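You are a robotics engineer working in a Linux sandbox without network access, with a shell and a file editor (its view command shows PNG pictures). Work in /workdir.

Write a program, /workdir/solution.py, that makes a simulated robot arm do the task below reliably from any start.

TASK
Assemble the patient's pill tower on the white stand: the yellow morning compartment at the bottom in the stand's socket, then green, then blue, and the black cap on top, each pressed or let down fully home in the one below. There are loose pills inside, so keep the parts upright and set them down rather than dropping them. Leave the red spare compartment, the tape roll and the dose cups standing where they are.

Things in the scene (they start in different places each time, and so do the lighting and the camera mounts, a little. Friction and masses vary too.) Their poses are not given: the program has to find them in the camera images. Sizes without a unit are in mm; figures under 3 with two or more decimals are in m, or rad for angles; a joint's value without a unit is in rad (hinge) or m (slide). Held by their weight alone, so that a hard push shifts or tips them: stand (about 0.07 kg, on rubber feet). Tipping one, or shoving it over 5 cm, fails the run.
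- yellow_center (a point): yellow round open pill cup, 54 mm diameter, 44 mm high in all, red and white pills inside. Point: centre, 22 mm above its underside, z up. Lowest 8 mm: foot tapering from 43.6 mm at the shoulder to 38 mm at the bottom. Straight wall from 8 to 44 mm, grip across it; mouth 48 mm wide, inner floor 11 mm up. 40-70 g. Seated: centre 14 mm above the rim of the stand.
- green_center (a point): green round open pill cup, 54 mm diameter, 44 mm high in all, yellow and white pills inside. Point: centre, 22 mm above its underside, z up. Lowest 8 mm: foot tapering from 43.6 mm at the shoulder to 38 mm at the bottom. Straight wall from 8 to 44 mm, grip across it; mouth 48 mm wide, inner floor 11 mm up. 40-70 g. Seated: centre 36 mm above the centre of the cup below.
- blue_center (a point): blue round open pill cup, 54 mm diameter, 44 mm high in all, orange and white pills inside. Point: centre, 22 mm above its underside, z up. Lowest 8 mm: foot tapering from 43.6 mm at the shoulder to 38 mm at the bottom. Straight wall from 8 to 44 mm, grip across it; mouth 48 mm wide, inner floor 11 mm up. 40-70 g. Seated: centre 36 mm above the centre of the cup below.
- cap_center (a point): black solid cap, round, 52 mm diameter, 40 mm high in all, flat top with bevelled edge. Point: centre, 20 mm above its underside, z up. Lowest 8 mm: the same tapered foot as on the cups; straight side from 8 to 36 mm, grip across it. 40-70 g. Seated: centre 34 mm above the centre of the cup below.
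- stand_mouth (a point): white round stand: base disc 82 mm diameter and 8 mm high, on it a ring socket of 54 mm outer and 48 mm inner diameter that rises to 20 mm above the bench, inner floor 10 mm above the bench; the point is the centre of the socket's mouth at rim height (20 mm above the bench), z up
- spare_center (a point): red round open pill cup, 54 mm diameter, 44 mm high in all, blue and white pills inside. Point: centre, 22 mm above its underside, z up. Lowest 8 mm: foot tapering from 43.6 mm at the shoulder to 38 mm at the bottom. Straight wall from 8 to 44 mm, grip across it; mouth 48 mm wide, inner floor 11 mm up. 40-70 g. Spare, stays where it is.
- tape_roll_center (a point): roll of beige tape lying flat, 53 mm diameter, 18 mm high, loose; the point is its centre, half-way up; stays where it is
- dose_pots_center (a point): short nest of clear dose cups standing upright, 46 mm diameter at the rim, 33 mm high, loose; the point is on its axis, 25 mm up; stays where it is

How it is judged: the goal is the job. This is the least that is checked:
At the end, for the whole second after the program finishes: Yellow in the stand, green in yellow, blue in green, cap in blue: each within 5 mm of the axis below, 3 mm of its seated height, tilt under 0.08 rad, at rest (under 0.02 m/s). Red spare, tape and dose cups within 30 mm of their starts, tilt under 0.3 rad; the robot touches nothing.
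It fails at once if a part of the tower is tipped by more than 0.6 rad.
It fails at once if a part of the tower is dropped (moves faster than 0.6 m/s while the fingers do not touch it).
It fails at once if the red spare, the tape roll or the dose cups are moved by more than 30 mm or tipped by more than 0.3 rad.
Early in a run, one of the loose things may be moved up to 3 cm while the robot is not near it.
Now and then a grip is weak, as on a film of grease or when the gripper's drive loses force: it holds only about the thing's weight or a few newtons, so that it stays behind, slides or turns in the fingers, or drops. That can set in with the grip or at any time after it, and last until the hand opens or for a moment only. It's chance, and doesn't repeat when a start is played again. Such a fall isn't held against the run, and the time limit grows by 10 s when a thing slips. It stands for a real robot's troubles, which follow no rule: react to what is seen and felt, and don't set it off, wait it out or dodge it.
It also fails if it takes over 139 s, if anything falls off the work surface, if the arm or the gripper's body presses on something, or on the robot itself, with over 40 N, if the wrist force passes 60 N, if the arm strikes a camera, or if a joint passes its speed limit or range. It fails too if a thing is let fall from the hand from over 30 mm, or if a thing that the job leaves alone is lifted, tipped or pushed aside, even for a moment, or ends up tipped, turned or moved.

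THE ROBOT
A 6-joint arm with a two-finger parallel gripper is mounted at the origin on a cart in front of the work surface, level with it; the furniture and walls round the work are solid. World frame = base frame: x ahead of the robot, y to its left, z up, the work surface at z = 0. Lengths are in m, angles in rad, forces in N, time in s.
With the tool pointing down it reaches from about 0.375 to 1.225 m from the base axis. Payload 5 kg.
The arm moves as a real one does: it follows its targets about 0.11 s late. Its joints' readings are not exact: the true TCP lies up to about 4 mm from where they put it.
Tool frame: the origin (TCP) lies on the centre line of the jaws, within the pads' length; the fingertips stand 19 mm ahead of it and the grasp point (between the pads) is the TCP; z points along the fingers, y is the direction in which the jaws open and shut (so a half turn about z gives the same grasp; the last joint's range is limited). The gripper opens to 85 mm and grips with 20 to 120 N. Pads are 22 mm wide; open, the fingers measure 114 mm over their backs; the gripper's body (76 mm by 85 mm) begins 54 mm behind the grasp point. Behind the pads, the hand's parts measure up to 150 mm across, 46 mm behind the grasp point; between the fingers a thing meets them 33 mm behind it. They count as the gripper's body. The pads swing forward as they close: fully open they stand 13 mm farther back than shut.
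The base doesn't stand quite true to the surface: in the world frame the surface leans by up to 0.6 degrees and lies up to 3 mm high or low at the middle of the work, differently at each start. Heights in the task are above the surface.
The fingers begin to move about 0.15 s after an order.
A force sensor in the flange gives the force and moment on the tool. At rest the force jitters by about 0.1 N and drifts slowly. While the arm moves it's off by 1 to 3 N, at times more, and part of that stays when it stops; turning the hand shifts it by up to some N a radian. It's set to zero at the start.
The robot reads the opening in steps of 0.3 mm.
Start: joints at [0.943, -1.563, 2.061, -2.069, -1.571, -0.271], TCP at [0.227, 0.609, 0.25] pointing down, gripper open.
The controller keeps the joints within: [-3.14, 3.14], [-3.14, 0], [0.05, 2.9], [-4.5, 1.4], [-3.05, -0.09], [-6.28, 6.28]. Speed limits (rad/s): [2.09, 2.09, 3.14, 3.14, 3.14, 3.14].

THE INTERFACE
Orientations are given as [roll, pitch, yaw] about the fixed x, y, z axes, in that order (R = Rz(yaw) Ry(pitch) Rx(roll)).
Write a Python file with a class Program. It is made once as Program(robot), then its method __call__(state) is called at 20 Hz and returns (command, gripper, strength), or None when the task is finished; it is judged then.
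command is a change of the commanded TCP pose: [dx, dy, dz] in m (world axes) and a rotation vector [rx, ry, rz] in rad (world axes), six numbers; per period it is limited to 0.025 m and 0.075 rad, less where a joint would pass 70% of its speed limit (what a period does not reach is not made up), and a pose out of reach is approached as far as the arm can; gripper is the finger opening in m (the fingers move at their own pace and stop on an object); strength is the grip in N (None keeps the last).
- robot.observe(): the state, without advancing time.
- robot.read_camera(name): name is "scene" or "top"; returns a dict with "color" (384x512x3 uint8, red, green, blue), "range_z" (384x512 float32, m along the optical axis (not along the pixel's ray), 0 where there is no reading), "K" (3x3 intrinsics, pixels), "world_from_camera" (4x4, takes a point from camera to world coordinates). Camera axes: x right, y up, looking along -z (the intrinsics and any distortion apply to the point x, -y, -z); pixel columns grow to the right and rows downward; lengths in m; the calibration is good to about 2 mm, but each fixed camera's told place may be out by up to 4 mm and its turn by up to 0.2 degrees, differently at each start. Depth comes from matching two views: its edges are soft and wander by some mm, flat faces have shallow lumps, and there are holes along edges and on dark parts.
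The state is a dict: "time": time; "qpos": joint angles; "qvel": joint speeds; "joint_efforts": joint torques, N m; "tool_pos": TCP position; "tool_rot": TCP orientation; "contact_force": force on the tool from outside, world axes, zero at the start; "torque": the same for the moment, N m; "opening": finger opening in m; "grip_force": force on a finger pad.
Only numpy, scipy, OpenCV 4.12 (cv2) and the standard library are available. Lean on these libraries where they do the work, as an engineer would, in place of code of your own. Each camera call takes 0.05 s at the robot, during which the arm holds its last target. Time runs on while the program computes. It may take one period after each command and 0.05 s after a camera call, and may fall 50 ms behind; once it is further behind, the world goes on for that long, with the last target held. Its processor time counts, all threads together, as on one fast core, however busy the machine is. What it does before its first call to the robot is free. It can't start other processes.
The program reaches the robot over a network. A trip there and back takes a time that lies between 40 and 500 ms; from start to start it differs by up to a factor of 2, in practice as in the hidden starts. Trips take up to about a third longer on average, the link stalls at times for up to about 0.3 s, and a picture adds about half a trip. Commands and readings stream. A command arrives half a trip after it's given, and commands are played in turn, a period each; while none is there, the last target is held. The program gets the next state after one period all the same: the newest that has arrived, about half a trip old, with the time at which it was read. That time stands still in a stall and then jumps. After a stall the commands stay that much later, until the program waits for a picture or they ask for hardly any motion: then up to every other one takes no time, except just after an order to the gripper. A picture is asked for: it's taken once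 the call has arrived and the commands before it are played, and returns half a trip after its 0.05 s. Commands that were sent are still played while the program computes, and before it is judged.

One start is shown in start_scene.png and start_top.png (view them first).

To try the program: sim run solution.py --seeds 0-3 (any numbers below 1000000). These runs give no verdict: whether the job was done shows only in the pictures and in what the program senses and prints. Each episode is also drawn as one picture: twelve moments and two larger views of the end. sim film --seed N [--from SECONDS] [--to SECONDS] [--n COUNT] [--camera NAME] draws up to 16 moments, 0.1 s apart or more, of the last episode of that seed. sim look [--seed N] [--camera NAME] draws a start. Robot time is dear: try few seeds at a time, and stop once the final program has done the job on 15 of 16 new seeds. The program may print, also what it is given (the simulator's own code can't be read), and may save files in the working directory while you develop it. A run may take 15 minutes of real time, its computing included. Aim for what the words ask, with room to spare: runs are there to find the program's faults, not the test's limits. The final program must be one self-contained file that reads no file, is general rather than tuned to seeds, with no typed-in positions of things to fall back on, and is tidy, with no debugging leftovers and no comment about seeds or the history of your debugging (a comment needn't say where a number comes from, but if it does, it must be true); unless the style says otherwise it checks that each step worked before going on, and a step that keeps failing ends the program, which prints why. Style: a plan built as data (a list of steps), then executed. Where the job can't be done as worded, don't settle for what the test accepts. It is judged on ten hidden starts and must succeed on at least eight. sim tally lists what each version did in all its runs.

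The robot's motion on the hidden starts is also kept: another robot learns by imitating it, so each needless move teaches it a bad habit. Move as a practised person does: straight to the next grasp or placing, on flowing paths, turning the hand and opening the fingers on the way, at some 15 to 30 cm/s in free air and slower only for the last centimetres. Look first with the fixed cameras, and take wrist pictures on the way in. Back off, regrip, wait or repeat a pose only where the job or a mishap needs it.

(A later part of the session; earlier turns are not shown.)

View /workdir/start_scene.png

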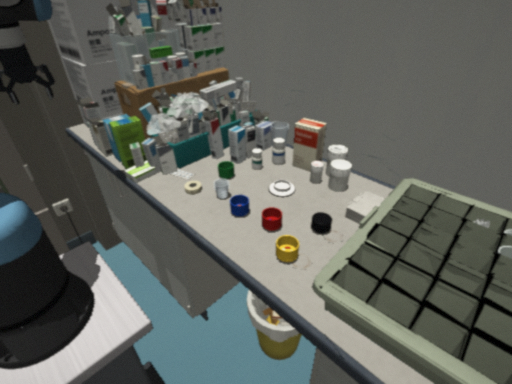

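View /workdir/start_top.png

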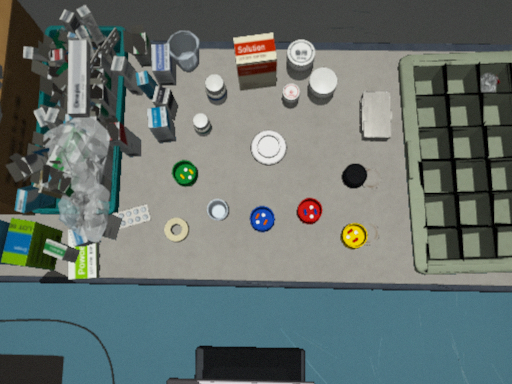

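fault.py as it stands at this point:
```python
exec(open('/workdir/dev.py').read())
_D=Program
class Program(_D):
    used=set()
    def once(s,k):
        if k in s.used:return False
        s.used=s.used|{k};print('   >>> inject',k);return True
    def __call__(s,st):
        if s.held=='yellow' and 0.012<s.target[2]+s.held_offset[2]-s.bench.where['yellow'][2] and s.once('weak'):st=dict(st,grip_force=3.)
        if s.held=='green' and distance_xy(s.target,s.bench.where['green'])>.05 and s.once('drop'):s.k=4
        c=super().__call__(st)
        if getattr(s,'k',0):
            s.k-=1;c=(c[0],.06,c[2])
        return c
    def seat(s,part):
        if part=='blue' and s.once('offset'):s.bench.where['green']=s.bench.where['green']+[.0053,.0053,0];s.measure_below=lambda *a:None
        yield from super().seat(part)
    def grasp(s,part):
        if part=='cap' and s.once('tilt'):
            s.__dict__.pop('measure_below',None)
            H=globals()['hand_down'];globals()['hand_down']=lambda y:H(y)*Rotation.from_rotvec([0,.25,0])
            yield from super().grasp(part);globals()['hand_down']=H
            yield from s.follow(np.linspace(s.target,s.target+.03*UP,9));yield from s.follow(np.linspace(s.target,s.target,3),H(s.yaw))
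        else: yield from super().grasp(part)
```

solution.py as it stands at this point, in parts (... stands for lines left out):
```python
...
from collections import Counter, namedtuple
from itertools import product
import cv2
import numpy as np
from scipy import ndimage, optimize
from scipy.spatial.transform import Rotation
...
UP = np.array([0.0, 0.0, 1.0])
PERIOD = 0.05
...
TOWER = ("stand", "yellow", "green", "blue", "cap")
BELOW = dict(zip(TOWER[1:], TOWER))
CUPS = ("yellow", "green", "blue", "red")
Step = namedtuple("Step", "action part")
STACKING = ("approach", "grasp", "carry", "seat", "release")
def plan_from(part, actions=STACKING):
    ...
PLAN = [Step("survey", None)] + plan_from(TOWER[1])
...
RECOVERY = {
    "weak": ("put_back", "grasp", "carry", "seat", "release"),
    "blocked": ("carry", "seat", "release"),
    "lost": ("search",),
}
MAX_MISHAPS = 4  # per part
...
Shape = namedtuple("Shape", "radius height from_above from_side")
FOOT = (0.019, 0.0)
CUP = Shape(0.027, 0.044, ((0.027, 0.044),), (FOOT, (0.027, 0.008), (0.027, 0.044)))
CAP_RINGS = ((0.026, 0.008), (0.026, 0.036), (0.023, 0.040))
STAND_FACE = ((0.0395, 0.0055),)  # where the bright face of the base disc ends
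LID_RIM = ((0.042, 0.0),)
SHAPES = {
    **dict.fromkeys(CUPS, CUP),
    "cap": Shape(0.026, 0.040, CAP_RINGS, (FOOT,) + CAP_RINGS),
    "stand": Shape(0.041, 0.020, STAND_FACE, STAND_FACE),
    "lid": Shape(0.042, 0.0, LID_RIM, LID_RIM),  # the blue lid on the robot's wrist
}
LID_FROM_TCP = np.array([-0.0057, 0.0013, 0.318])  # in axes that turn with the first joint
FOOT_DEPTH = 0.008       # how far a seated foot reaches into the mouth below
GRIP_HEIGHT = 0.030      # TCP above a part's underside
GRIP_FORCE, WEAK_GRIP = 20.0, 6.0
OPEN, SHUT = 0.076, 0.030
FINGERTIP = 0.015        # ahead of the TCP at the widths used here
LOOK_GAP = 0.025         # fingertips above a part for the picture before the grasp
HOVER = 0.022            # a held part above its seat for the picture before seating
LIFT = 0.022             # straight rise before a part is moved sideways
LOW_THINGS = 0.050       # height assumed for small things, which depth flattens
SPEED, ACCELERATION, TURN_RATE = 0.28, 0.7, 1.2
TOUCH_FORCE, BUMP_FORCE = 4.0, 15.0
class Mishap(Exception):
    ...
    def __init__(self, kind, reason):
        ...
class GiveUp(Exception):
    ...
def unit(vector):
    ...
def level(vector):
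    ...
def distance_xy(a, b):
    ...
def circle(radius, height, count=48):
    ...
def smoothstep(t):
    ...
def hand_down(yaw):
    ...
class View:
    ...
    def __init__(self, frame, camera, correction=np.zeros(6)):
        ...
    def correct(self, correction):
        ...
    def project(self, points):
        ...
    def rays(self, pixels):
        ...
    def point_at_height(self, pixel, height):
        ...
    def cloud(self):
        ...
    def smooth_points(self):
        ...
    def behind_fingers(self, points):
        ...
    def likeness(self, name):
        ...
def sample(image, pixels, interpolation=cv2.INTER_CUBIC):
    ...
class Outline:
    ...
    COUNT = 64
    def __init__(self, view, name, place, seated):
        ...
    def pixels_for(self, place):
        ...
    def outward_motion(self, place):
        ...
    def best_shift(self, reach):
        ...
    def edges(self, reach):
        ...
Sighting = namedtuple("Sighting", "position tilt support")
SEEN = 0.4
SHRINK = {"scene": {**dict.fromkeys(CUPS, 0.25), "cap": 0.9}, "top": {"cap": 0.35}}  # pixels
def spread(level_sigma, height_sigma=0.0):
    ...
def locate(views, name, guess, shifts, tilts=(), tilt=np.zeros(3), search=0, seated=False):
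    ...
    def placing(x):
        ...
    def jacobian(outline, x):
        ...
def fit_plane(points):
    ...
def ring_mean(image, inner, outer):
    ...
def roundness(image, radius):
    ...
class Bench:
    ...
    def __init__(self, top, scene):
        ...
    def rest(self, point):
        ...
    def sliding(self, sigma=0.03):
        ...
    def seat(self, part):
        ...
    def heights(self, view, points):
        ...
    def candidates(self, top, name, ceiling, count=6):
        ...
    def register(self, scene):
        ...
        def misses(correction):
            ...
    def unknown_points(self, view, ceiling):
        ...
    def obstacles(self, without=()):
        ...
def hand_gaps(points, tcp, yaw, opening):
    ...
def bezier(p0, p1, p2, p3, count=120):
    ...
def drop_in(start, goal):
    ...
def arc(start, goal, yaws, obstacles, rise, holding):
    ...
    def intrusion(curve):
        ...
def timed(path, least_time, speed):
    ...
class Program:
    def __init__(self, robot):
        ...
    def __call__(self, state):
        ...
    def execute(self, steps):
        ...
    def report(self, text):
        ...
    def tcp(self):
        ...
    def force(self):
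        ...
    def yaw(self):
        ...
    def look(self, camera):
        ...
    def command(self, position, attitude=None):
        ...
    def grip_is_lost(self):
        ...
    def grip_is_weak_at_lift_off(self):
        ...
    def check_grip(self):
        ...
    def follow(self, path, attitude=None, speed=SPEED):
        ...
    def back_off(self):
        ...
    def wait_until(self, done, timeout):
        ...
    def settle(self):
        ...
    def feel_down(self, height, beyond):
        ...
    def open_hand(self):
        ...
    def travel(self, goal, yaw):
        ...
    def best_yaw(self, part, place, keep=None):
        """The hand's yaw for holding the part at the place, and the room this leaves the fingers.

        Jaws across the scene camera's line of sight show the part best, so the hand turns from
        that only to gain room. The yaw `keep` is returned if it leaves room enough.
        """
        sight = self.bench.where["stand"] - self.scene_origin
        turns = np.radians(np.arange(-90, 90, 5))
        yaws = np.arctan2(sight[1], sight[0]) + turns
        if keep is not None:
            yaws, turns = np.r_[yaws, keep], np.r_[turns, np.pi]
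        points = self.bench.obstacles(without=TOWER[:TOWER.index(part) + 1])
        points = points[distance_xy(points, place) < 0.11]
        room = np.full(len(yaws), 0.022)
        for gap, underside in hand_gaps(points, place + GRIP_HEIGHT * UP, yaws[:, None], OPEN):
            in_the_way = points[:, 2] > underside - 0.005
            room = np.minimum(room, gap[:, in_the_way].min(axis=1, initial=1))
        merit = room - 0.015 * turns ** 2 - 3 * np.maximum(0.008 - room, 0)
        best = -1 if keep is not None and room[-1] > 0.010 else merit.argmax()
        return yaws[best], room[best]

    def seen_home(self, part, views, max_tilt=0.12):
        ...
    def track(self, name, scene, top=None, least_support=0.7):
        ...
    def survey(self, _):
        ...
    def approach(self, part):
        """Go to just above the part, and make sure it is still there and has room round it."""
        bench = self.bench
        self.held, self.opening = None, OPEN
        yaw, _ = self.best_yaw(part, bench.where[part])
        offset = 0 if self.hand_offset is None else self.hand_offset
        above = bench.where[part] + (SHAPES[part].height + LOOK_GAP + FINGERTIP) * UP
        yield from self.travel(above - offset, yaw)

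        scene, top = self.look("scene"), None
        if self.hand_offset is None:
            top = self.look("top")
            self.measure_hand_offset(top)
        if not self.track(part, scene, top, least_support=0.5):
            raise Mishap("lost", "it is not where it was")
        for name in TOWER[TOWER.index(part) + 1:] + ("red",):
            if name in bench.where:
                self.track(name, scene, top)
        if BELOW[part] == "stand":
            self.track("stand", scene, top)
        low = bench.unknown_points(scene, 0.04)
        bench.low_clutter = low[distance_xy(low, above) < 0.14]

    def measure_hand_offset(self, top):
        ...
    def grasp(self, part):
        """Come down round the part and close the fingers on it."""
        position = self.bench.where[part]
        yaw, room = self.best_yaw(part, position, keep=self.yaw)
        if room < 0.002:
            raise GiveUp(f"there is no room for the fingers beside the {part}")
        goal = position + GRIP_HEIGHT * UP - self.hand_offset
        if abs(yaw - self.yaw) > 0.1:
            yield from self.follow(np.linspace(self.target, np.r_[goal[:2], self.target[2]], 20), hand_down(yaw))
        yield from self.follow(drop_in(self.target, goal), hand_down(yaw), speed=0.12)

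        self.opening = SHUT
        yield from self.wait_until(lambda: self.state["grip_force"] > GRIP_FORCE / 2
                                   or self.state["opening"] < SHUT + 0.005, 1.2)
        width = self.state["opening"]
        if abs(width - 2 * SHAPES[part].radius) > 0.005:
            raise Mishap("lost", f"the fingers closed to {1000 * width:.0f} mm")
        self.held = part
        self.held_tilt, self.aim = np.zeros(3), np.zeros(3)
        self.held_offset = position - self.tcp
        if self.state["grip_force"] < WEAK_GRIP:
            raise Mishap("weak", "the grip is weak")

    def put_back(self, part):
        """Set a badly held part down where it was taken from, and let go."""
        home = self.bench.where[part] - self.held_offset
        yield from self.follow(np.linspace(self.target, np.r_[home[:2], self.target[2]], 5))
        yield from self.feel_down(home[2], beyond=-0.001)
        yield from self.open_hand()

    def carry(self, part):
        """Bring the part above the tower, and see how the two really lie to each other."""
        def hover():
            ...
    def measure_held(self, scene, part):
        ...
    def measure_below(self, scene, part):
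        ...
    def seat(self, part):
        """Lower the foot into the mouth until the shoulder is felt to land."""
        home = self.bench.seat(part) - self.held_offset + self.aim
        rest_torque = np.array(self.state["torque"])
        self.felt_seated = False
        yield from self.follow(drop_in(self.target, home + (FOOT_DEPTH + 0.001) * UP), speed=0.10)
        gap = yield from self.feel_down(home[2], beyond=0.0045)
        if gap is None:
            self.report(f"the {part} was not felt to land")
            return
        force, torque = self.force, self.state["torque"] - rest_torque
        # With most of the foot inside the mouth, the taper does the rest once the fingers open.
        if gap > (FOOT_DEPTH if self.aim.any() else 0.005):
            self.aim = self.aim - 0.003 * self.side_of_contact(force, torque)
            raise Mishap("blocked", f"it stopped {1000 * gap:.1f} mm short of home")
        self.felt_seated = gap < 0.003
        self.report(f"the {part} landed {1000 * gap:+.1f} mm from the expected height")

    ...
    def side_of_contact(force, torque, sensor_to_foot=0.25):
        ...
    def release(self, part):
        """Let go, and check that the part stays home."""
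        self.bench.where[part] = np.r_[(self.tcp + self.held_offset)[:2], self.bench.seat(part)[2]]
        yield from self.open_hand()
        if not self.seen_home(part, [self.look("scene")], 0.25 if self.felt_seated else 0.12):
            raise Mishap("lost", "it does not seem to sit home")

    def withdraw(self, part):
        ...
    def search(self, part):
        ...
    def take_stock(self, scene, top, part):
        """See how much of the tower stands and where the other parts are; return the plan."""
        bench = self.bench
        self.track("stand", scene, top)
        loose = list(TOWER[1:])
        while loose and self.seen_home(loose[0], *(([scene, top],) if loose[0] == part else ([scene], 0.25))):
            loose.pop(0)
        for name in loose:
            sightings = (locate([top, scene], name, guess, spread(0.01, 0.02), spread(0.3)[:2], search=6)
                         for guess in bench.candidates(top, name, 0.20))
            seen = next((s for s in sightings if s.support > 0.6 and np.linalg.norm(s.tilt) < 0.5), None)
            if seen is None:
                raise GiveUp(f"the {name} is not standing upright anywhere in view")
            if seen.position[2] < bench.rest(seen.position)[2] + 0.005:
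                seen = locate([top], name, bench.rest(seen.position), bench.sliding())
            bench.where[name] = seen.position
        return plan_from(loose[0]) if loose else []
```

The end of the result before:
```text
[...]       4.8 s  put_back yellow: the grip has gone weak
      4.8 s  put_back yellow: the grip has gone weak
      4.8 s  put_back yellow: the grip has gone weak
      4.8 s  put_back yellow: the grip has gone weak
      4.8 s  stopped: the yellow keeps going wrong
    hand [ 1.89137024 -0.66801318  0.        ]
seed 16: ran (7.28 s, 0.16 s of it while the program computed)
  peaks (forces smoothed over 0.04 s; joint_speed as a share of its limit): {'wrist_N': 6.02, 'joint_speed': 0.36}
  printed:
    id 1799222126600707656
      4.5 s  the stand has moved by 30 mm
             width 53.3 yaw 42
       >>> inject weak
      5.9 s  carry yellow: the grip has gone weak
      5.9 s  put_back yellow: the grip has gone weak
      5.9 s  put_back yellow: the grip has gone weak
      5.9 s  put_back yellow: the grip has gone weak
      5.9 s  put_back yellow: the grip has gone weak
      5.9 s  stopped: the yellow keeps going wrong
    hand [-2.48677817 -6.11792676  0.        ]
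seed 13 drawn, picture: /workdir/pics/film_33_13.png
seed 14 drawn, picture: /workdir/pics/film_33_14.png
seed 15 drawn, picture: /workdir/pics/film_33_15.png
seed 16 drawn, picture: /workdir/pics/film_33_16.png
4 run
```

```bash
cd /workdir; cat ed.py - > e3.py <<'E'
between("        home = self.bench.where[part] - self.held_offset\n        yield from self.follow(np.linspace(self.target, np.r_[home","        yield from self.open_hand()",'''        position = self.bench.where[part]
        yield from self.settle()
        yield from self.feel_down(position[2] - self.held_offset[2], beyond=-0.001)
        self.bench.where[part] = np.r_[(self.tcp + self.held_offset)[:2], position[2]]
''')
rep('''        yield from self.open_hand()

    def carry''','''        yield from self.open_hand()
        yield from self.wait_until(lambda: self.state["opening"] > OPEN - 0.005, 0.5)

    def carry''')
save()
E
python3 e3.py; sim run fault.py --seeds 13-16 | grep -v '^             \(scene\|top\) .* \[0. 0. 0.\] '
```

```text
seed 13: ran (55.63 s, 0.32 s of it while the program computed)
  peaks (forces smoothed over 0.04 s; joint_speed as a share of its limit): {'wrist_N': 19.05, 'joint_speed': 0.3}
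  printed:
    id 1799222154692711751
      3.8 s  the cap has moved by 25 mm
             width 52.5 yaw 40
       >>> inject weak
      5.2 s  carry yellow: the grip has gone weak
             width 52.2 yaw 40
             scene yellow [ 0.3 -0.4 -0.6] [ 0. -0.  0.] 1.00
     11.4 s  the yellow landed -0.1 mm from the expected height
             scene yellow [ 1.2 -0.1 -1.1] [ 0.008 -0.022  0.   ] 1.00
             width 54.4 yaw 40
       >>> inject drop
     16.2 s  carry green: it slipped out of the fingers
             scene green [ 5.6  7.6 13.2] [ 0.245 -0.187  0.   ] 0.09
             scene green [ 9.3 -7.3 -0. ] [-0.01  -0.013  0.   ] 0.02
             scene yellow [ 2.   0.4 -0.2] [ 0.031 -0.051  0.   ] 1.00
             scene green [-5.6 -7.6 26.8] [-0.323  0.081  0.   ] 0.25
             top green [-1.5  0.3  1. ] [ 0.032 -0.002  0.   ] 0.96
             top blue [-4.6 -6.9 -2.9] [-0.026 -0.013  0.   ] 0.33
             top blue [-1.7  2.1  1. ] [ 0.019 -0.01   0.   ] 0.98
             top cap [3.1 0.2 1.1] [ 0.021 -0.048  0.   ] 1.00
             width 54.1 yaw 40
             scene green [-0.7 -0.9 -0.1] [-0.023  0.028 -0.   ] 1.00
     26.5 s  the green landed +0.2 mm from the expected height
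             scene green [ 0.9  0.6 -0.5] [ 0.027 -0.021  0.   ] 1.00
             width 54.4 yaw 40
             scene blue [-0.3 -0.7 -0. ] [-0.014  0.017 -0.   ] 1.00
       >>> inject offset
     33.0 s  seat blue: it stopped 7.6 mm short of home
             scene blue [ 0.   0.  -1.4] [ 0.001 -0.001  0.   ] 1.00
     34.6 s  the blue landed +7.4 mm from the expected height
             scene blue [10.2  4.7 -2.1] [ 0.129 -0.362  0.   ] 1.00
     35.0 s  release blue: it does not seem to sit home
             scene yellow [ 2.7  0.8 -0.9] [ 0.036 -0.071  0.   ] 0.58
             scene green [-2.7 -2.3 -1.9] [-0.08   0.092  0.   ] 0.66
             scene blue [8.4 4.5 5.2] [ 0.127 -0.278  0.   ] 0.88
             top blue [-1.9 -4.8 -4.7] [ 0.005 -0.062  0.   ] 0.25
             top blue [ 4.9  6.9 11. ] [ 0.186 -0.332  0.   ] 0.90
             top cap [3.  0.2 1.1] [ 0.026 -0.045  0.   ] 1.00
     40.3 s  the blue has moved by 13 mm
             width 54.7 yaw 40
             scene blue [ 8.7  6.4 -1.5] [ 0.235 -0.282  0.   ] 0.98
     42.2 s  the blue has slid 2 mm and turned 0.37 rad in the fingers
             scene blue [ 2.1  1.9 -1. ] [ 0.061 -0.073  0.   ] 0.97
     44.4 s  the blue landed +3.0 mm from the expected height
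             scene blue [ 1.2 -0.1  0.6] [0.037 0.002 0.   ] 1.00
       >>> inject tilt
             width 51.1 yaw 50
             scene cap [-5.1 -4.4  2.1] [-0.144  0.173 -0.   ] 0.78
     50.8 s  the cap has slid -2 mm and turned 0.23 rad in the fingers
             scene cap [-2.5 -1.4  0.8] [-0.061  0.073 -0.   ] 0.88
     52.9 s  the cap landed +1.5 mm from the expected height
             scene cap [-0.2 -0.4  1.6] [-0.002  0.014  0.   ] 1.00
             scene cap [-0.3 -0.5  1.6] [-0.008  0.016  0.   ] 1.00
     54.2 s  the tower is complete
    hand [ 2.74527879e+00 -2.32299166e+00  1.35068214e-17]
seed 14: stopped at 21.95 s: the force at the wrist passed 60 N (21.95 s, 0.3 s of it while the program computed)
  peaks (forces smoothed over 0.04 s; joint_speed as a share of its limit): {'wrist_N': 68.09, 'joint_speed': 0.29}
  printed:
    id 1799222154667547240
             width 52.2 yaw 40
       >>> inject weak
      4.7 s  carry yellow: the grip has gone weak
             width 52.2 yaw 40
             scene yellow [-1.   0.9 -0.3] [-0.003  0.004 -0.   ] 0.81
     10.8 s  the yellow landed +0.5 mm from the expected height
             scene yellow [ 0.5 -0.3  0.1] [-0.004 -0.011  0.   ] 1.00
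     13.1 s  the cap has moved by 15 mm
             width 54.4 yaw 40
       >>> inject drop
     15.6 s  carry green: it slipped out of the fingers
             scene green [-0.1 -0.4  3.8] [-0.014  0.006  0.   ] 0.20
             scene green [ -0.8 -20.2   0.1] [-0.01  -0.001  0.   ] 0.05
             scene yellow [1.4 0.  0.6] [ 0.012 -0.035  0.   ] 1.00
             scene green [2.1 0.4 2.6] [ 0.026 -0.093  0.   ] 0.17
             top green [-1.2  2.9 -0.6] [ 0.036 -0.023  0.   ] 0.94
             top blue [  2.3   7.3 -13.3] [ 0.205 -0.138  0.   ] 0.30
             top blue [-0.4  0.8 -1. ] [ 0.03  -0.057  0.   ] 1.00
             top cap [ 2.8 -4.3  1.2] [-0.004 -0.019  0.   ] 1.00
seed 15: ran (45.73 s, 0.36 s of it while the program computed)
  peaks (forces smoothed over 0.04 s; joint_speed as a share of its limit): {'wrist_N': 18.4, 'joint_speed': 0.3}
  printed:
    id 1799222154621525452
      3.2 s  the stand has moved by 27 mm
             width 53.0 yaw 39
       >>> inject weak
      4.8 s  carry yellow: the grip has gone weak
             width 53.0 yaw 39
             scene yellow [-2.5  0.3 -0.8] [-0.037  0.047 -0.   ] 0.81
     11.6 s  the yellow landed +0.7 mm from the expected height
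             scene yellow [ 0.5  0.5 -1.4] [ 0.018 -0.012  0.   ] 1.00
             width 52.8 yaw 38
       >>> inject drop
     16.4 s  carry green: it slipped out of the fingers
             scene green [ 0.2 -0.8 -5.2] [-0.028 -0.017  0.   ] 0.06
             scene green [-26.1  -8.8  -0.1] [-0.003  0.01   0.   ] 0.03
             scene yellow [ 1.2  1.4 -0.7] [ 0.055 -0.029  0.   ] 0.98
             scene green [ 9.3 -1.2 -0.2] [-0.012 -0.397  0.   ] 0.27
             top green [-0.5  1.2 -1.4] [ 0.031 -0.01   0.   ] 0.99
             top blue [-2.9 -6.7 -6.4] [-0.013 -0.043  0.   ] 0.25
             top blue [ 1.6  0.5 -1.7] [ 0.065 -0.034  0.   ] 0.99
             top cap [ 4.3  1.4 -1.8] [ 0.04  -0.008  0.   ] 0.98
             width 53.3 yaw 28
             scene green [-0.3  1.3 -0.4] [ 0.011 -0.014  0.   ] 0.81
     25.6 s  the green landed +0.6 mm from the expected height
             scene green [ 2.5  0.8 -1.5] [ 0.036 -0.057  0.   ] 1.00
             width 53.0 yaw 38
             scene blue [-0.9  0.1 -0.8] [-0.014  0.018 -0.   ] 0.83
       >>> inject offset
     31.3 s  seat blue: it stopped 8.6 mm short of home
             scene blue [-0.3 -0.7 -3.2] [-0.014  0.018 -0.   ] 1.00
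     32.7 s  seat blue: it stopped 8.1 mm short of home
             scene blue [-0.3 -0.8 -2.1] [-0.015  0.019 -0.   ] 1.00
     35.1 s  the blue landed +0.8 mm from the expected height
             scene blue [ 1.7  0.7 -3.6] [ 0.044 -0.038  0.   ] 1.00
       >>> inject tilt
             width 50.9 yaw 38
             scene cap [-6.  -4.9  1.6] [-0.162  0.206 -0.   ] 0.95
     40.9 s  the cap has slid -2 mm and turned 0.26 rad in the fingers
             scene cap [-2.3 -1.8  0.4] [-0.06   0.077 -0.   ] 0.94
     43.0 s  the cap landed +1.3 mm from the expected height
             scene cap [-2.1 -1.2  0.7] [-0.04   0.071  0.   ] 1.00
             scene cap [-2.7 -1.9  1.5] [-0.07   0.086  0.   ] 1.00
     44.4 s  the tower is complete
    hand [ 9.75297550e-01  4.03102190e-01 -1.82398472e-16]
seed 16: stopped at 27.72 s: the force at the wrist passed 60 N (27.72 s, 0.38 s of it while the program computed)
  peaks (forces smoothed over 0.04 s; joint_speed as a share of its limit): {'wrist_N': 64.08, 'joint_speed': 0.36}
  printed:
    id 1799222154827746338
      4.5 s  the stand has moved by 30 mm
             width 53.3 yaw 42
       >>> inject weak
      6.0 s  carry yellow: the grip has gone weak
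             width 53.6 yaw 42
             scene yellow [ 0.6 -1.6  0.7] [-0.016  0.017 -0.   ] 0.80
     12.8 s  the yellow landed +0.1 mm from the expected height
             scene yellow [2.1 1.5 0.5] [ 0.044 -0.06   0.   ] 1.00
             width 53.3 yaw 43
       >>> inject drop
     17.2 s  carry green: it slipped out of the fingers
             scene green [-5.8 -3.9 -8.2] [-0.145  0.165  0.   ] 0.08
             scene yellow [ 1.7 -0.1  0.8] [ 0.051 -0.006  0.   ] 0.98
             scene green [-15.8  17.3 -17. ] [0.334 0.272 0.   ] 0.27
             top green [-4.  -9.5 -7.9] [-0.178 -0.029  0.   ] 0.61
             top blue [21.7  3.6 -5.7] [ 0.122 -0.573  0.   ] 0.46
             top blue [-1.3  1.   0.5] [ 0.039 -0.028  0.   ] 0.99
             top cap [4.  1.4 1. ] [ 0.015 -0.018  0.   ] 0.95
     22.6 s  approach green: it is not where it was
             scene yellow [ 2.  -0.3  0.8] [ 0.044 -0.015  0.   ] 1.00
             scene green [-14.5  19.3 -18.5] [0.386 0.251 0.   ] 0.27
             top green [-2.9 -8.8 -7.4] [-0.16  -0.058  0.   ] 0.61
             top blue [19.6  1.8 -5.5] [ 0.09  -0.521  0.   ] 0.43
             top blue [-2.7 -0.4  1.3] [0.003 0.002 0.   ] 0.98
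             top cap [3.8 1.4 0.9] [ 0.017 -0.01   0.   ] 0.95
    hand [-1.95968503e+00 -6.67606626e+00  9.40148256e-17]
seed 13 drawn, picture: /workdir/pics/film_37_13.png
seed 14 drawn, picture: /workdir/pics/film_37_14.png
seed 15 drawn, picture: /workdir/pics/film_37_15.png
seed 16 drawn, picture: /workdir/pics/film_37_16.png
4 run
```

```bash
cd /workdir; python3 -c "
import cv2,numpy as np
cv2.imwrite('h.png',np.vstack([cv2.imread('pics/film_37_%d.png'%i)[675:] for i in (14,16)]))"; sim film --seed 14 --from 19.5 --to 22 --n 12; sim film --seed 16 --from 16.6 --to 18 --n 12; ls data | tail -4
```

View /workdir/h.png

```text
picture: /workdir/pics/part_0_14.png
picture: /workdir/pics/part_1_16.png
r_1799222126657334925.pkl
r_1799222154621525452.pkl
r_1799222154692711751.pkl
r_1799222154827746338.pkl
```

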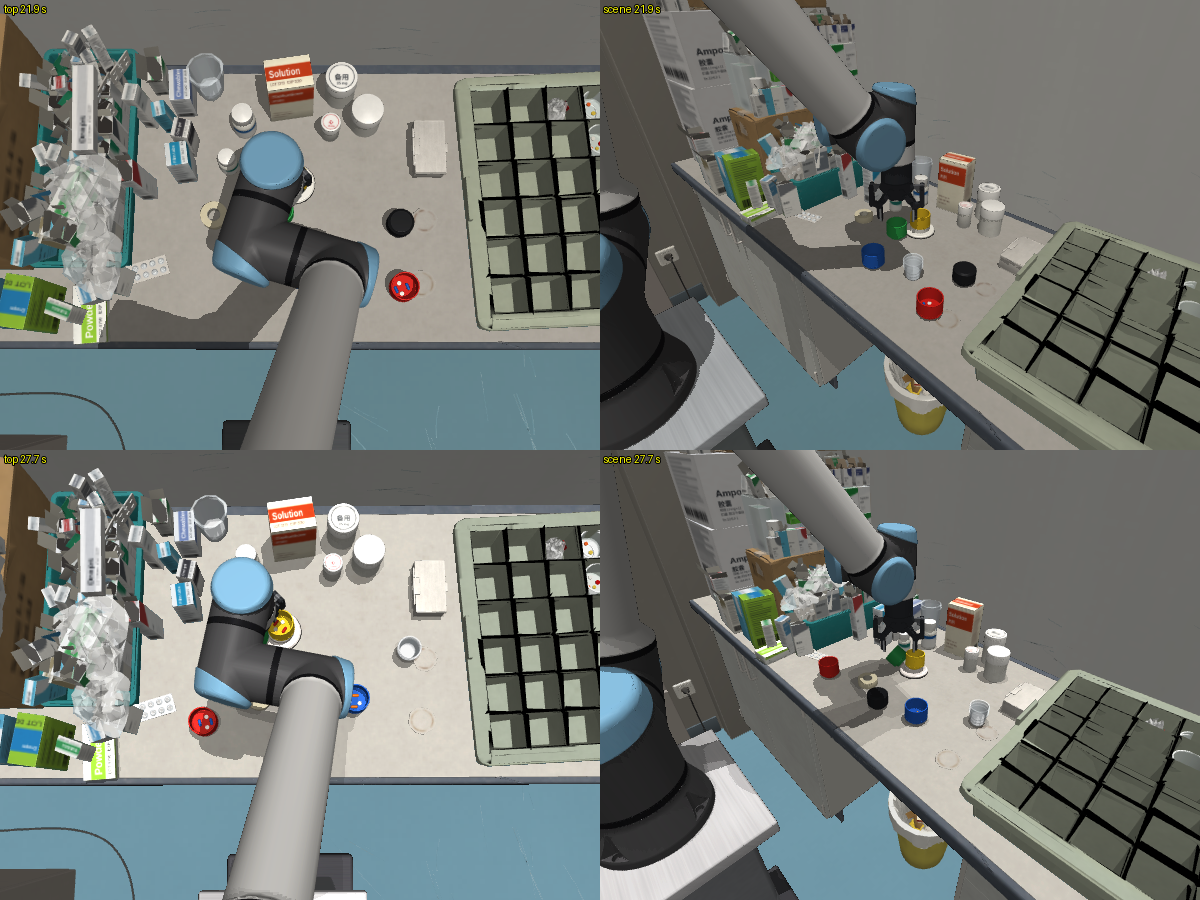

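```bash
cd /workdir; cat ed.py - > e4.py <<'E'
rep('''        points = self.bench.obstacles(without=TOWER[:TOWER.index(part) + 1])
''','''        underneath = [name for name in TOWER if distance_xy(self.bench.where[name], place) < 0.02]
        points = self.bench.obstacles(without=[part, *underneath])
''')
rep("s.support > 0.6 and","s.support > 0.75 and")
rep("(FOOT_DEPTH if self.aim.any() else 0.005)","(0.0065 if self.aim.any() else 0.005)")
rep("self.aim - 0.003 *","self.aim - 0.004 *")
between("        while loose and self.seen_home(","        for name in loose:",'''        for name in TOWER[1:]:
            # Parts further down are covered from above, and have been checked before.
            views, max_tilt = ([scene, top], 0.12) if name == part else ([scene], 0.25)
            if not self.seen_home(name, views, max_tilt):
                break
            loose.remove(name)
''')
rep('''        self.track("stand", scene, top)
        loose''','''        for name in {"stand", "red"} & set(bench.where):
            self.track(name, scene, top)
        loose''')
save()
E
python3 e4.py; sim run fault.py --seeds 14,16,17,18 | grep -v '^             '; sed -n '/^class Program/,$p' solution.py
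```

```text
seed 14: ran (46.43 s, 0.31 s of it while the program computed)
  peaks (forces smoothed over 0.04 s; joint_speed as a share of its limit): {'wrist_N': 16.82, 'joint_speed': 0.35}
  printed:
    id 1799222264815141396
       >>> inject weak
      4.7 s  carry yellow: the grip has gone weak
     10.8 s  the yellow landed +0.5 mm from the expected height
     13.0 s  the cap has moved by 15 mm
       >>> inject drop
     15.5 s  carry green: it slipped out of the fingers
     26.3 s  the green landed -0.2 mm from the expected height
       >>> inject offset
     32.8 s  seat blue: it stopped 8.3 mm short of home
     35.0 s  the blue landed +0.6 mm from the expected height
       >>> inject tilt
     41.4 s  the cap has slid -2 mm and turned 0.25 rad in the fingers
     43.6 s  the cap landed +1.4 mm from the expected height
     45.0 s  the tower is complete
    hand [-6.92284106e-01  2.62885164e+00 -1.38195694e-16]
seed 16: ran (21.96 s, 0.23 s of it while the program computed)
  peaks (forces smoothed over 0.04 s; joint_speed as a share of its limit): {'wrist_N': 12.98, 'joint_speed': 0.36}
  printed:
    id 1799222264791109052
      4.5 s  the stand has moved by 30 mm
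       >>> inject weak
      5.9 s  carry yellow: the grip has gone weak
     12.9 s  the yellow landed -0.9 mm from the expected height
       >>> inject drop
     17.4 s  carry green: it slipped out of the fingers
     20.6 s  stopped at search: the green is not standing upright anywhere in view
    hand [-1.91014161e+00 -6.72852784e+00  1.02851625e-16]
seed 17: ran (34.86 s, 0.45 s of it while the program computed)
  peaks (forces smoothed over 0.04 s; joint_speed as a share of its limit): {'wrist_N': 17.04, 'joint_speed': 0.32}
  printed:
    id 1799222265073690811
      4.1 s  the green has moved by 22 mm
       >>> inject weak
      5.5 s  carry yellow: the grip has gone weak
     11.7 s  the yellow landed +0.7 mm from the expected height
       >>> inject drop
     16.7 s  carry green: it slipped out of the fingers
     22.1 s  the green has moved by 9 mm
     25.0 s  the green has slid 1 mm and turned 0.20 rad in the fingers
     26.1 s  seat green: it stopped 10.0 mm short of home
     26.7 s  the green has slid 0 mm and turned 0.17 rad in the fingers
     28.2 s  seat green: it stopped 5.9 mm short of home
     30.1 s  the green landed +5.9 mm from the expected height
     30.8 s  release green: it does not seem to sit home
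     33.4 s  stopped at approach: there is no clear path for the hand
    hand [-2.54367542e+00 -1.60444503e+00  2.79763122e-17]
seed 18: ran (51.84 s, 0.32 s of it while the program computed)
  peaks (forces smoothed over 0.04 s; joint_speed as a share of its limit): {'wrist_N': 22.83, 'joint_speed': 0.3}
  printed:
    id 1799222265106509918
      3.9 s  the cap has moved by 16 mm
       >>> inject weak
      5.3 s  carry yellow: the grip has gone weak
      8.0 s  carry yellow: the grip has gone weak
     14.4 s  the yellow landed +0.5 mm from the expected height
       >>> inject drop
     19.1 s  carry green: it slipped out of the fingers
     29.0 s  the green landed +0.5 mm from the expected height
       >>> inject offset
     35.8 s  seat blue: it stopped 8.2 mm short of home
     37.2 s  seat blue: it stopped 8.2 mm short of home
     38.6 s  seat blue: it stopped 8.1 mm short of home
     40.8 s  the blue landed +0.5 mm from the expected height
       >>> inject tilt
     46.6 s  the cap has slid -1 mm and turned 0.24 rad in the fingers
     49.0 s  the cap landed -0.0 mm from the expected height
     50.5 s  the tower is complete
    hand [ 1.55770373e+00  9.72356183e-01 -1.53531174e-16]
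seed 14 drawn, picture: /workdir/pics/film_41_14.png
seed 16 drawn, picture: /workdir/pics/film_41_16.png
seed 17 drawn, picture: /workdir/pics/film_41_17.png
seed 18 drawn, picture: /workdir/pics/film_41_18.png
4 run
class Program:
    def __init__(self, robot):
        self.robot = robot
        self.state = robot.observe()
        self.target = np.array(self.state["tool_pos"])
        self.attitude = Rotation.from_euler("xyz", self.state["tool_rot"])
        self.opening = self.state["opening"]
        self.force_drift = np.zeros(3)
        self.bench = None
        self.hand_offset = None
        self.held = None                # name of the part in the hand
        self.held_offset = np.zeros(3)  # from the TCP reading to that part's underside
        self.held_tilt = np.zeros(3)
        self.aim = np.zeros(3)          # correction learnt from a blocked insertion
        self.scene_origin = None
        self.felt_seated = False
        self.commands = self.execute(list(PLAN))

    def __call__(self, state):
        self.state = state
        return next(self.commands, None)

    def execute(self, steps):
        """Run the steps in turn; a step may return a new plan for the rest of the job."""
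        mishaps = Counter()
        while steps:
            step = steps.pop(0)
            try:
                new_plan = yield from getattr(self, step.action)(step.part) or ()
                steps = steps if new_plan is None else new_plan
            except Mishap as mishap:
                self.report(f"{step.action} {step.part}: {mishap}")
                mishaps[step.part] += 1
                if mishaps[step.part] > MAX_MISHAPS:
                    self.report(f"stopped: the {step.part} keeps going wrong")
                    return
                steps = plan_from(step.part, RECOVERY[mishap.kind])
            except GiveUp as reason:
                self.report(f"stopped at {step.action}: {reason}")
                return
        self.report("the tower is complete")

    def report(self, text):
        print(f"{self.state['time']:5.1f} s  {text}")

    # -- sensing and moving

    @property
    def tcp(self):
        return np.array(self.state["tool_pos"])

    @property
    def force(self):
        """Force on the tool, less the sensor's drift up to the last picture."""
        return self.state["contact_force"] - self.force_drift

    @property
    def yaw(self):
        return self.attitude.as_euler("xyz")[2]

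    def look(self, camera):
        view = View(self.robot.read_camera(camera), camera)
        self.state = self.robot.observe()
        self.force_drift = np.array(self.state["contact_force"])
        if self.bench and camera == "scene":
            view.correct(self.bench.scene_correction)
            view.row_bias = self.bench.row_bias
        return view

    def command(self, position, attitude=None):
        attitude = self.attitude if attitude is None else attitude
        change = np.r_[position - self.target, (attitude * self.attitude.inv()).as_rotvec()]
        self.target, self.attitude = position, attitude
        return change, self.opening, GRIP_FORCE

    def grip_is_lost(self):
        return self.held and self.state["opening"] < 2 * SHAPES[self.held].radius - 0.008

    def grip_is_weak_at_lift_off(self):
        return (self.held and self.state["grip_force"] < WEAK_GRIP
                and np.linalg.norm(self.target + self.held_offset - self.bench.where[self.held]) < LIFT + 0.004)

    def check_grip(self):
        if self.grip_is_lost():
            raise Mishap("lost", "it slipped out of the fingers")

    def follow(self, path, attitude=None, speed=SPEED):
        """Run along a path, turning the hand on the way; brake if something goes wrong."""
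        start = self.attitude
        turn = np.zeros(3) if attitude is None else (attitude * start.inv()).as_rotvec()
        points = timed(path, 2 * np.linalg.norm(turn) / TURN_RATE, speed)
        # The turn starts late, when the fingers have left their surroundings.
        progress = np.clip((np.linspace(0, 1, len(points)) - 0.2) / 0.75, 0, 1)
        limit, step = np.linalg.norm(self.force) + BUMP_FORCE, np.zeros(3)
        for point, share in zip(points[1:], smoothstep(progress[1:])):
            if np.linalg.norm(self.force) > limit:
                yield from self.back_off()
                raise Mishap("blocked" if self.held else "lost", "the hand bumped into something")
            if self.grip_is_weak_at_lift_off():
                raise Mishap("weak", "the grip has gone weak")
            if self.grip_is_lost():
                for braking in (0.7, 0.4, 0.15):
                    yield self.command(self.target + braking * step)
                raise Mishap("lost", "it slipped out of the fingers")
            step = point - self.target
            yield self.command(point, Rotation.from_rotvec(turn * share) * start)

    def back_off(self):
        """Take the pressure off by commanding the place where the hand really is."""
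        relief = self.tcp + 0.002 * unit(self.force)
        for point in np.linspace(self.target, relief, int(np.linalg.norm(relief - self.target) / 0.012) + 2)[1:]:
            yield self.command(point)

    def wait_until(self, done, timeout):
        deadline = self.state["time"] + timeout
        while not done() and self.state["time"] < deadline:
            yield self.command(self.target)

    def settle(self):
        yield from self.wait_until(lambda: np.linalg.norm(self.tcp - self.target) < 0.005, 0.6)

    def feel_down(self, height, beyond):
        """Lower the held part until it is pushed back; return how far above the height that was.

        Returns None if nothing was felt by `beyond` below the height.
        """
        deadline = self.state["time"] + 8.0
        while self.tcp[2] > height - beyond and self.state["time"] < deadline:
            self.check_grip()
            gap = self.tcp[2] - height
            # At the expected height a light push counts too, as a weak grip passes on no more.
            if self.force[2] > (TOUCH_FORCE if gap > 0 else TOUCH_FORCE / 2):
                yield self.command(np.r_[self.target[:2], self.tcp[2]])
                return gap
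            # The arm is stiff: bounding the target's lead over the reading bounds the force.
            lead = np.interp(gap, [0.0015, 0.004], [0.0014, 0.0024])
            step = np.clip(self.target[2] - (self.tcp[2] - lead), 0, lead / 4)
            yield self.command(self.target - step * UP)
        return None

    def open_hand(self):
        self.held, self.opening = None, OPEN
        yield from self.wait_until(lambda: self.state["opening"] > 0.058, 2.0)
        if self.state["opening"] <= 0.058:
            raise GiveUp("the fingers do not open")

    def travel(self, goal, yaw):
        """Go to the goal over whatever is in the way, first rising clear of what is between the fingers."""
        obstacles = self.bench.obstacles(without=[self.held])
        between = obstacles[distance_xy(obstacles, self.target) < 0.04, 2].max(initial=0)
        rise = LIFT if self.held else max(between + FINGERTIP + 0.004 - self.target[2], 0)
        path = arc(self.target, goal, (self.yaw, yaw), obstacles, rise, self.held)
        swung = Rotation.from_rotvec((yaw - self.yaw) * UP) * self.attitude
        yield from self.follow(path, swung if self.held else hand_down(yaw))

    def best_yaw(self, part, place, keep=None):
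        """The hand's yaw for holding the part at the place, and the room this leaves the fingers.

        Jaws across the scene camera's line of sight show the part best, so the hand turns from
        that only to gain room. The yaw `keep` is returned if it leaves room enough.
        """
        sight = self.bench.where["stand"] - self.scene_origin
        turns = np.radians(np.arange(-90, 90, 5))
        yaws = np.arctan2(sight[1], sight[0]) + turns
        if keep is not None:
            yaws, turns = np.r_[yaws, keep], np.r_[turns, np.pi]
        underneath = [name for name in TOWER if distance_xy(self.bench.where[name], place) < 0.02]
        points = self.bench.obstacles(without=[part, *underneath])
        points = points[distance_xy(points, place) < 0.11]
        room = np.full(len(yaws), 0.022)
        for gap, underside in hand_gaps(points, place + GRIP_HEIGHT * UP, yaws[:, None], OPEN):
            in_the_way = points[:, 2] > underside - 0.005
            room = np.minimum(room, gap[:, in_the_way].min(axis=1, initial=1))
        merit = room - 0.015 * turns ** 2 - 3 * np.maximum(0.008 - room, 0)
        best = -1 if keep is not None and room[-1] > 0.010 else merit.argmax()
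        return yaws[best], room[best]

    def seen_home(self, part, views, max_tilt=0.12):
        """Whether the pictures show the part fully home; if so, note where it sits."""
        seat = self.bench.seat(part)
        seen = locate(views, part, seat, spread(0.002, 0.008), spread(0.2)[:2], search=4, seated=True)
        home = (seen.support > SEEN and distance_xy(seen.position, seat) < 0.006
                and abs(seen.position[2] - seat[2]) < 0.0045 and np.linalg.norm(seen.tilt) < max_tilt)
        if home and (len(views) > 1 or distance_xy(self.bench.where[part], seat) > 0.006):
            self.bench.where[part] = np.r_[seen.position[:2], seat[2]]
        return home

    def track(self, name, scene, top=None, least_support=0.7):
        """Look for a thing near where it was, note if it has moved, and tell if it was seen."""
        bench, position = self.bench, self.bench.where[name]
        seen = locate([scene], name, position, bench.sliding(), search=14)
        if seen.support < least_support:
            return False
        moved = distance_xy(seen.position, position)
        if moved > 0.0045:
            from_above = locate([top or self.look("top")], name, seen.position, bench.sliding(), search=2)
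            bench.where[name] = (from_above if from_above.support > SEEN else seen).position
            self.report(f"the {name} has moved by {1000 * distance_xy(bench.where[name], position):.0f} mm")
        return True

    # -- the steps of the plan

    def survey(self, _):
        """Find everything with both cameras before moving."""
        top, scene = self.look("top"), self.look("scene")
        self.bench = Bench(top, scene)
        self.scene_origin = scene.origin

    def approach(self, part):
        """Go to just above the part, and make sure it is still there and has room round it."""
        bench = self.bench
        self.held, self.opening = None, OPEN
        yaw, _ = self.best_yaw(part, bench.where[part])
        offset = 0 if self.hand_offset is None else self.hand_offset
        above = bench.where[part] + (SHAPES[part].height + LOOK_GAP + FINGERTIP) * UP
        yield from self.travel(above - offset, yaw)

        scene, top = self.look("scene"), None
        if self.hand_offset is None:
            top = self.look("top")
            self.measure_hand_offset(top)
        if not self.track(part, scene, top, least_support=0.5):
            raise Mishap("lost", "it is not where it was")
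        for name in TOWER[TOWER.index(part) + 1:] + ("red",):
            if name in bench.where:
                self.track(name, scene, top)
        if BELOW[part] == "stand":
            self.track("stand", scene, top)
        low = bench.unknown_points(scene, 0.04)
        bench.low_clutter = low[distance_xy(low, above) < 0.14]

    def measure_hand_offset(self, top):
        """Compare the robot's reading with where the top camera sees the wrist."""
        told = self.tcp + Rotation.from_rotvec(self.state["qpos"][0] * UP).apply(LID_FROM_TCP)
        lid = locate([top], "lid", told, spread(0.01), search=9)
        if lid.support < SEEN:
            self.report("the wrist is hard to see; going by the cameras' told places")
        self.hand_offset = lid.position - told if lid.support >= SEEN else np.zeros(3)

    def grasp(self, part):
        """Come down round the part and close the fingers on it."""
        position = self.bench.where[part]
        yaw, room = self.best_yaw(part, position, keep=self.yaw)
        if room < 0.002:
            raise GiveUp(f"there is no room for the fingers beside the {part}")
        goal = position + GRIP_HEIGHT * UP - self.hand_offset
        if abs(yaw - self.yaw) > 0.1:
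            yield from self.follow(np.linspace(self.target, np.r_[goal[:2], self.target[2]], 20), hand_down(yaw))
        yield from self.follow(drop_in(self.target, goal), hand_down(yaw), speed=0.12)

        self.opening = SHUT
        yield from self.wait_until(lambda: self.state["grip_force"] > GRIP_FORCE / 2
                                   or self.state["opening"] < SHUT + 0.005, 1.2)
        width = self.state["opening"]
        if abs(width - 2 * SHAPES[part].radius) > 0.005:
            raise Mishap("lost", f"the fingers closed to {1000 * width:.0f} mm")
        self.held = part
        self.held_tilt, self.aim = np.zeros(3), np.zeros(3)
        self.held_offset = position - self.tcp
        if self.state["grip_force"] < WEAK_GRIP:
            raise Mishap("weak", "the grip is weak")

    def put_back(self, part):
        """Set a badly held part down where it was taken from, and let go."""
        position = self.bench.where[part]
        yield from self.settle()
        yield from self.feel_down(position[2] - self.held_offset[2], beyond=-0.001)
        self.bench.where[part] = np.r_[(self.tcp + self.held_offset)[:2], position[2]]
        yield from self.open_hand()
        yield from self.wait_until(lambda: self.state["opening"] > OPEN - 0.005, 0.5)

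    def carry(self, part):
        """Bring the part above the tower, and see how the two really lie to each other."""
        def hover():
            return self.bench.seat(part) + HOVER * UP - self.held_offset

        yield from self.travel(hover(), self.best_yaw(part, self.bench.seat(part))[0])
        for _ in range(4):
            yield from self.settle()
            scene = self.look("scene")
            self.check_grip()
            self.measure_held(scene, part)
            self.measure_below(scene, part)
            if np.linalg.norm(self.held_tilt) > 0.12:
                upright = Rotation.from_rotvec(-self.held_tilt)
                grip = self.held_offset - self.hand_offset
                self.held_offset, self.held_tilt = upright.apply(grip) + self.hand_offset, np.zeros(3)
                yield from self.follow(np.linspace(self.target, hover(), 20), upright * self.attitude)
            elif distance_xy(hover(), self.target) > 0.010:
                yield from self.follow(np.linspace(self.target, hover(), 20))
            else:
                return

    def measure_held(self, scene, part):
        """Update the part's place in the hand.

        A firm grip only leaves its place along the jaws in doubt; after a weak one it may
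        also hang lower or have turned about the jaw axis.
        """
        across, jaws, _ = self.attitude.as_matrix().T
        expected = self.tcp + self.held_offset
        sideways = [0.002 * jaws, 0.0006 * unit(level(across))]
        middle = self.tcp + self.hand_offset
        middle = middle + jaws * (jaws @ (expected - middle))
        scene.fingers = (middle, self.attitude.as_matrix(), SHAPES[part].radius)
        seen = locate([scene], part, expected, [*sideways, 0.012 * UP], [0.2 * jaws], search=9)
        sag, tilt = expected[2] - seen.position[2], np.linalg.norm(seen.tilt)
        if seen.support < SEEN:
            self.report(f"the {part} is hard to see in the hand; going by the grasp")
        elif abs(sag) > 0.0045 or tilt > 0.16:
            self.report(f"the {part} has slid {1000 * sag:.0f} mm and turned {tilt:.2f} rad in the fingers")
            self.held_offset, self.held_tilt, self.aim = seen.position - self.tcp, seen.tilt, np.zeros(3)
        else:
            seen = locate([scene], part, expected, [*sideways, 0.0015 * UP], search=3)
            self.held_offset = self.held_offset + level(seen.position - expected)
            self.hand_offset = self.hand_offset + 0.5 * jaws * (jaws @ (self.held_offset - self.hand_offset))
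        scene.fingers = None

    def measure_below(self, scene, part):
        """Update the place of the mouth that the part goes into."""
        bench, below = self.bench, BELOW[part]
        expected = bench.where[below]
        seen = locate([scene], below, expected, bench.sliding(), search=12, seated=True)
        moved = distance_xy(seen.position, expected)
        if seen.support > 0.5 and moved > 0.005:
            self.report(f"the {below} has moved by {1000 * moved:.0f} mm")
            for name in TOWER[:TOWER.index(part)]:
                bench.where[name] = bench.where[name] + seen.position - expected
        elif seen.support > SEEN:
            # This view is sharp across the line of sight only.
            sideways = unit(np.cross(UP, expected - scene.origin))
            bench.where[below] = expected + 0.6 * sideways * (sideways @ (seen.position - expected))

    def seat(self, part):
        """Lower the foot into the mouth until the shoulder is felt to land."""
        home = self.bench.seat(part) - self.held_offset + self.aim
        rest_torque = np.array(self.state["torque"])
        self.felt_seated = False
        yield from self.follow(drop_in(self.target, home + (FOOT_DEPTH + 0.001) * UP), speed=0.10)
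        gap = yield from self.feel_down(home[2], beyond=0.0045)
        if gap is None:
            self.report(f"the {part} was not felt to land")
            return
        force, torque = self.force, self.state["torque"] - rest_torque
        # With most of the foot inside the mouth, the taper does the rest once the fingers open.
        if gap > (0.0065 if self.aim.any() else 0.005):
            self.aim = self.aim - 0.004 * self.side_of_contact(force, torque)
            raise Mishap("blocked", f"it stopped {1000 * gap:.1f} mm short of home")
        self.felt_seated = gap < 0.003
        self.report(f"the {part} landed {1000 * gap:+.1f} mm from the expected height")

    @staticmethod
    def side_of_contact(force, torque, sensor_to_foot=0.25):
        """Level direction from the held part's axis to where its foot is pushed."""
        about_foot = torque + np.cross(sensor_to_foot * UP, force)
        return unit(np.cross(UP, about_foot) + 1e-9)

    def release(self, part):
        """Let go, and check that the part stays home."""
        self.bench.where[part] = np.r_[(self.tcp + self.held_offset)[:2], self.bench.seat(part)[2]]
        yield from self.open_hand()
        if not self.seen_home(part, [self.look("scene")], 0.25 if self.felt_seated else 0.12):
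            raise Mishap("lost", "it does not seem to sit home")

    def withdraw(self, part):
        """Lift the hand clear, and check that the tower still stands."""
        yield from self.follow(np.linspace(self.target, self.target + 0.07 * UP, 20), hand_down(self.yaw))
        if not self.seen_home(part, [self.look("scene")], 0.25):
            raise Mishap("lost", "it no longer sits home")

    def search(self, part):
        """Find out where a lost part is, and plan the rest of the job from there."""
        bench = self.bench
        just_dropped = self.held
        yield from self.open_hand()
        if just_dropped:
            yield from self.wait_until(lambda: False, 0.3)
            scene = self.look("scene")
            if self.seen_home(part, [scene]):
                self.report(f"the {part} has fallen home")
                return plan_from(part, ())
            position = bench.where[part]
            seen = locate([scene], part, position, bench.sliding(0.01), spread(0.1)[:2], search=5)
            if seen.support > 0.7 and np.linalg.norm(seen.tilt) < 0.15:
                self.report(f"the {part} has stayed behind")
                bench.where[part] = locate([scene], part, seen.position, bench.sliding(), search=2).position
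                return plan_from(part)

        bearing = np.arctan2(bench.where["stand"][1], bench.where["stand"][0]) + 0.6
        yield from self.travel(np.array([0.40 * np.cos(bearing), 0.40 * np.sin(bearing), 0.26]), self.yaw)
        return self.take_stock(self.look("scene"), self.look("top"), part)

    def take_stock(self, scene, top, part):
        """See how much of the tower stands and where the other parts are; return the plan."""
        bench = self.bench
        for name in {"stand", "red"} & set(bench.where):
            self.track(name, scene, top)
        loose = list(TOWER[1:])
        for name in TOWER[1:]:
            # Parts further down are covered from above, and have been checked before.
            views, max_tilt = ([scene, top], 0.12) if name == part else ([scene], 0.25)
            if not self.seen_home(name, views, max_tilt):
                break
            loose.remove(name)
        for name in loose:
            sightings = (locate([top, scene], name, guess, spread(0.01, 0.02), spread(0.3)[:2], search=6)
                         for guess in bench.candidates(top, name, 0.20))
            seen = next((s for s in sightings if s.support > 0.75 and np.linalg.norm(s.tilt) < 0.5), None)
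            if seen is None:
                raise GiveUp(f"the {name} is not standing upright anywhere in view")
            if seen.position[2] < bench.rest(seen.position)[2] + 0.005:
                seen = locate([top], name, bench.rest(seen.position), bench.sliding())
            bench.where[name] = seen.position
        return plan_from(loose[0]) if loose else []
```

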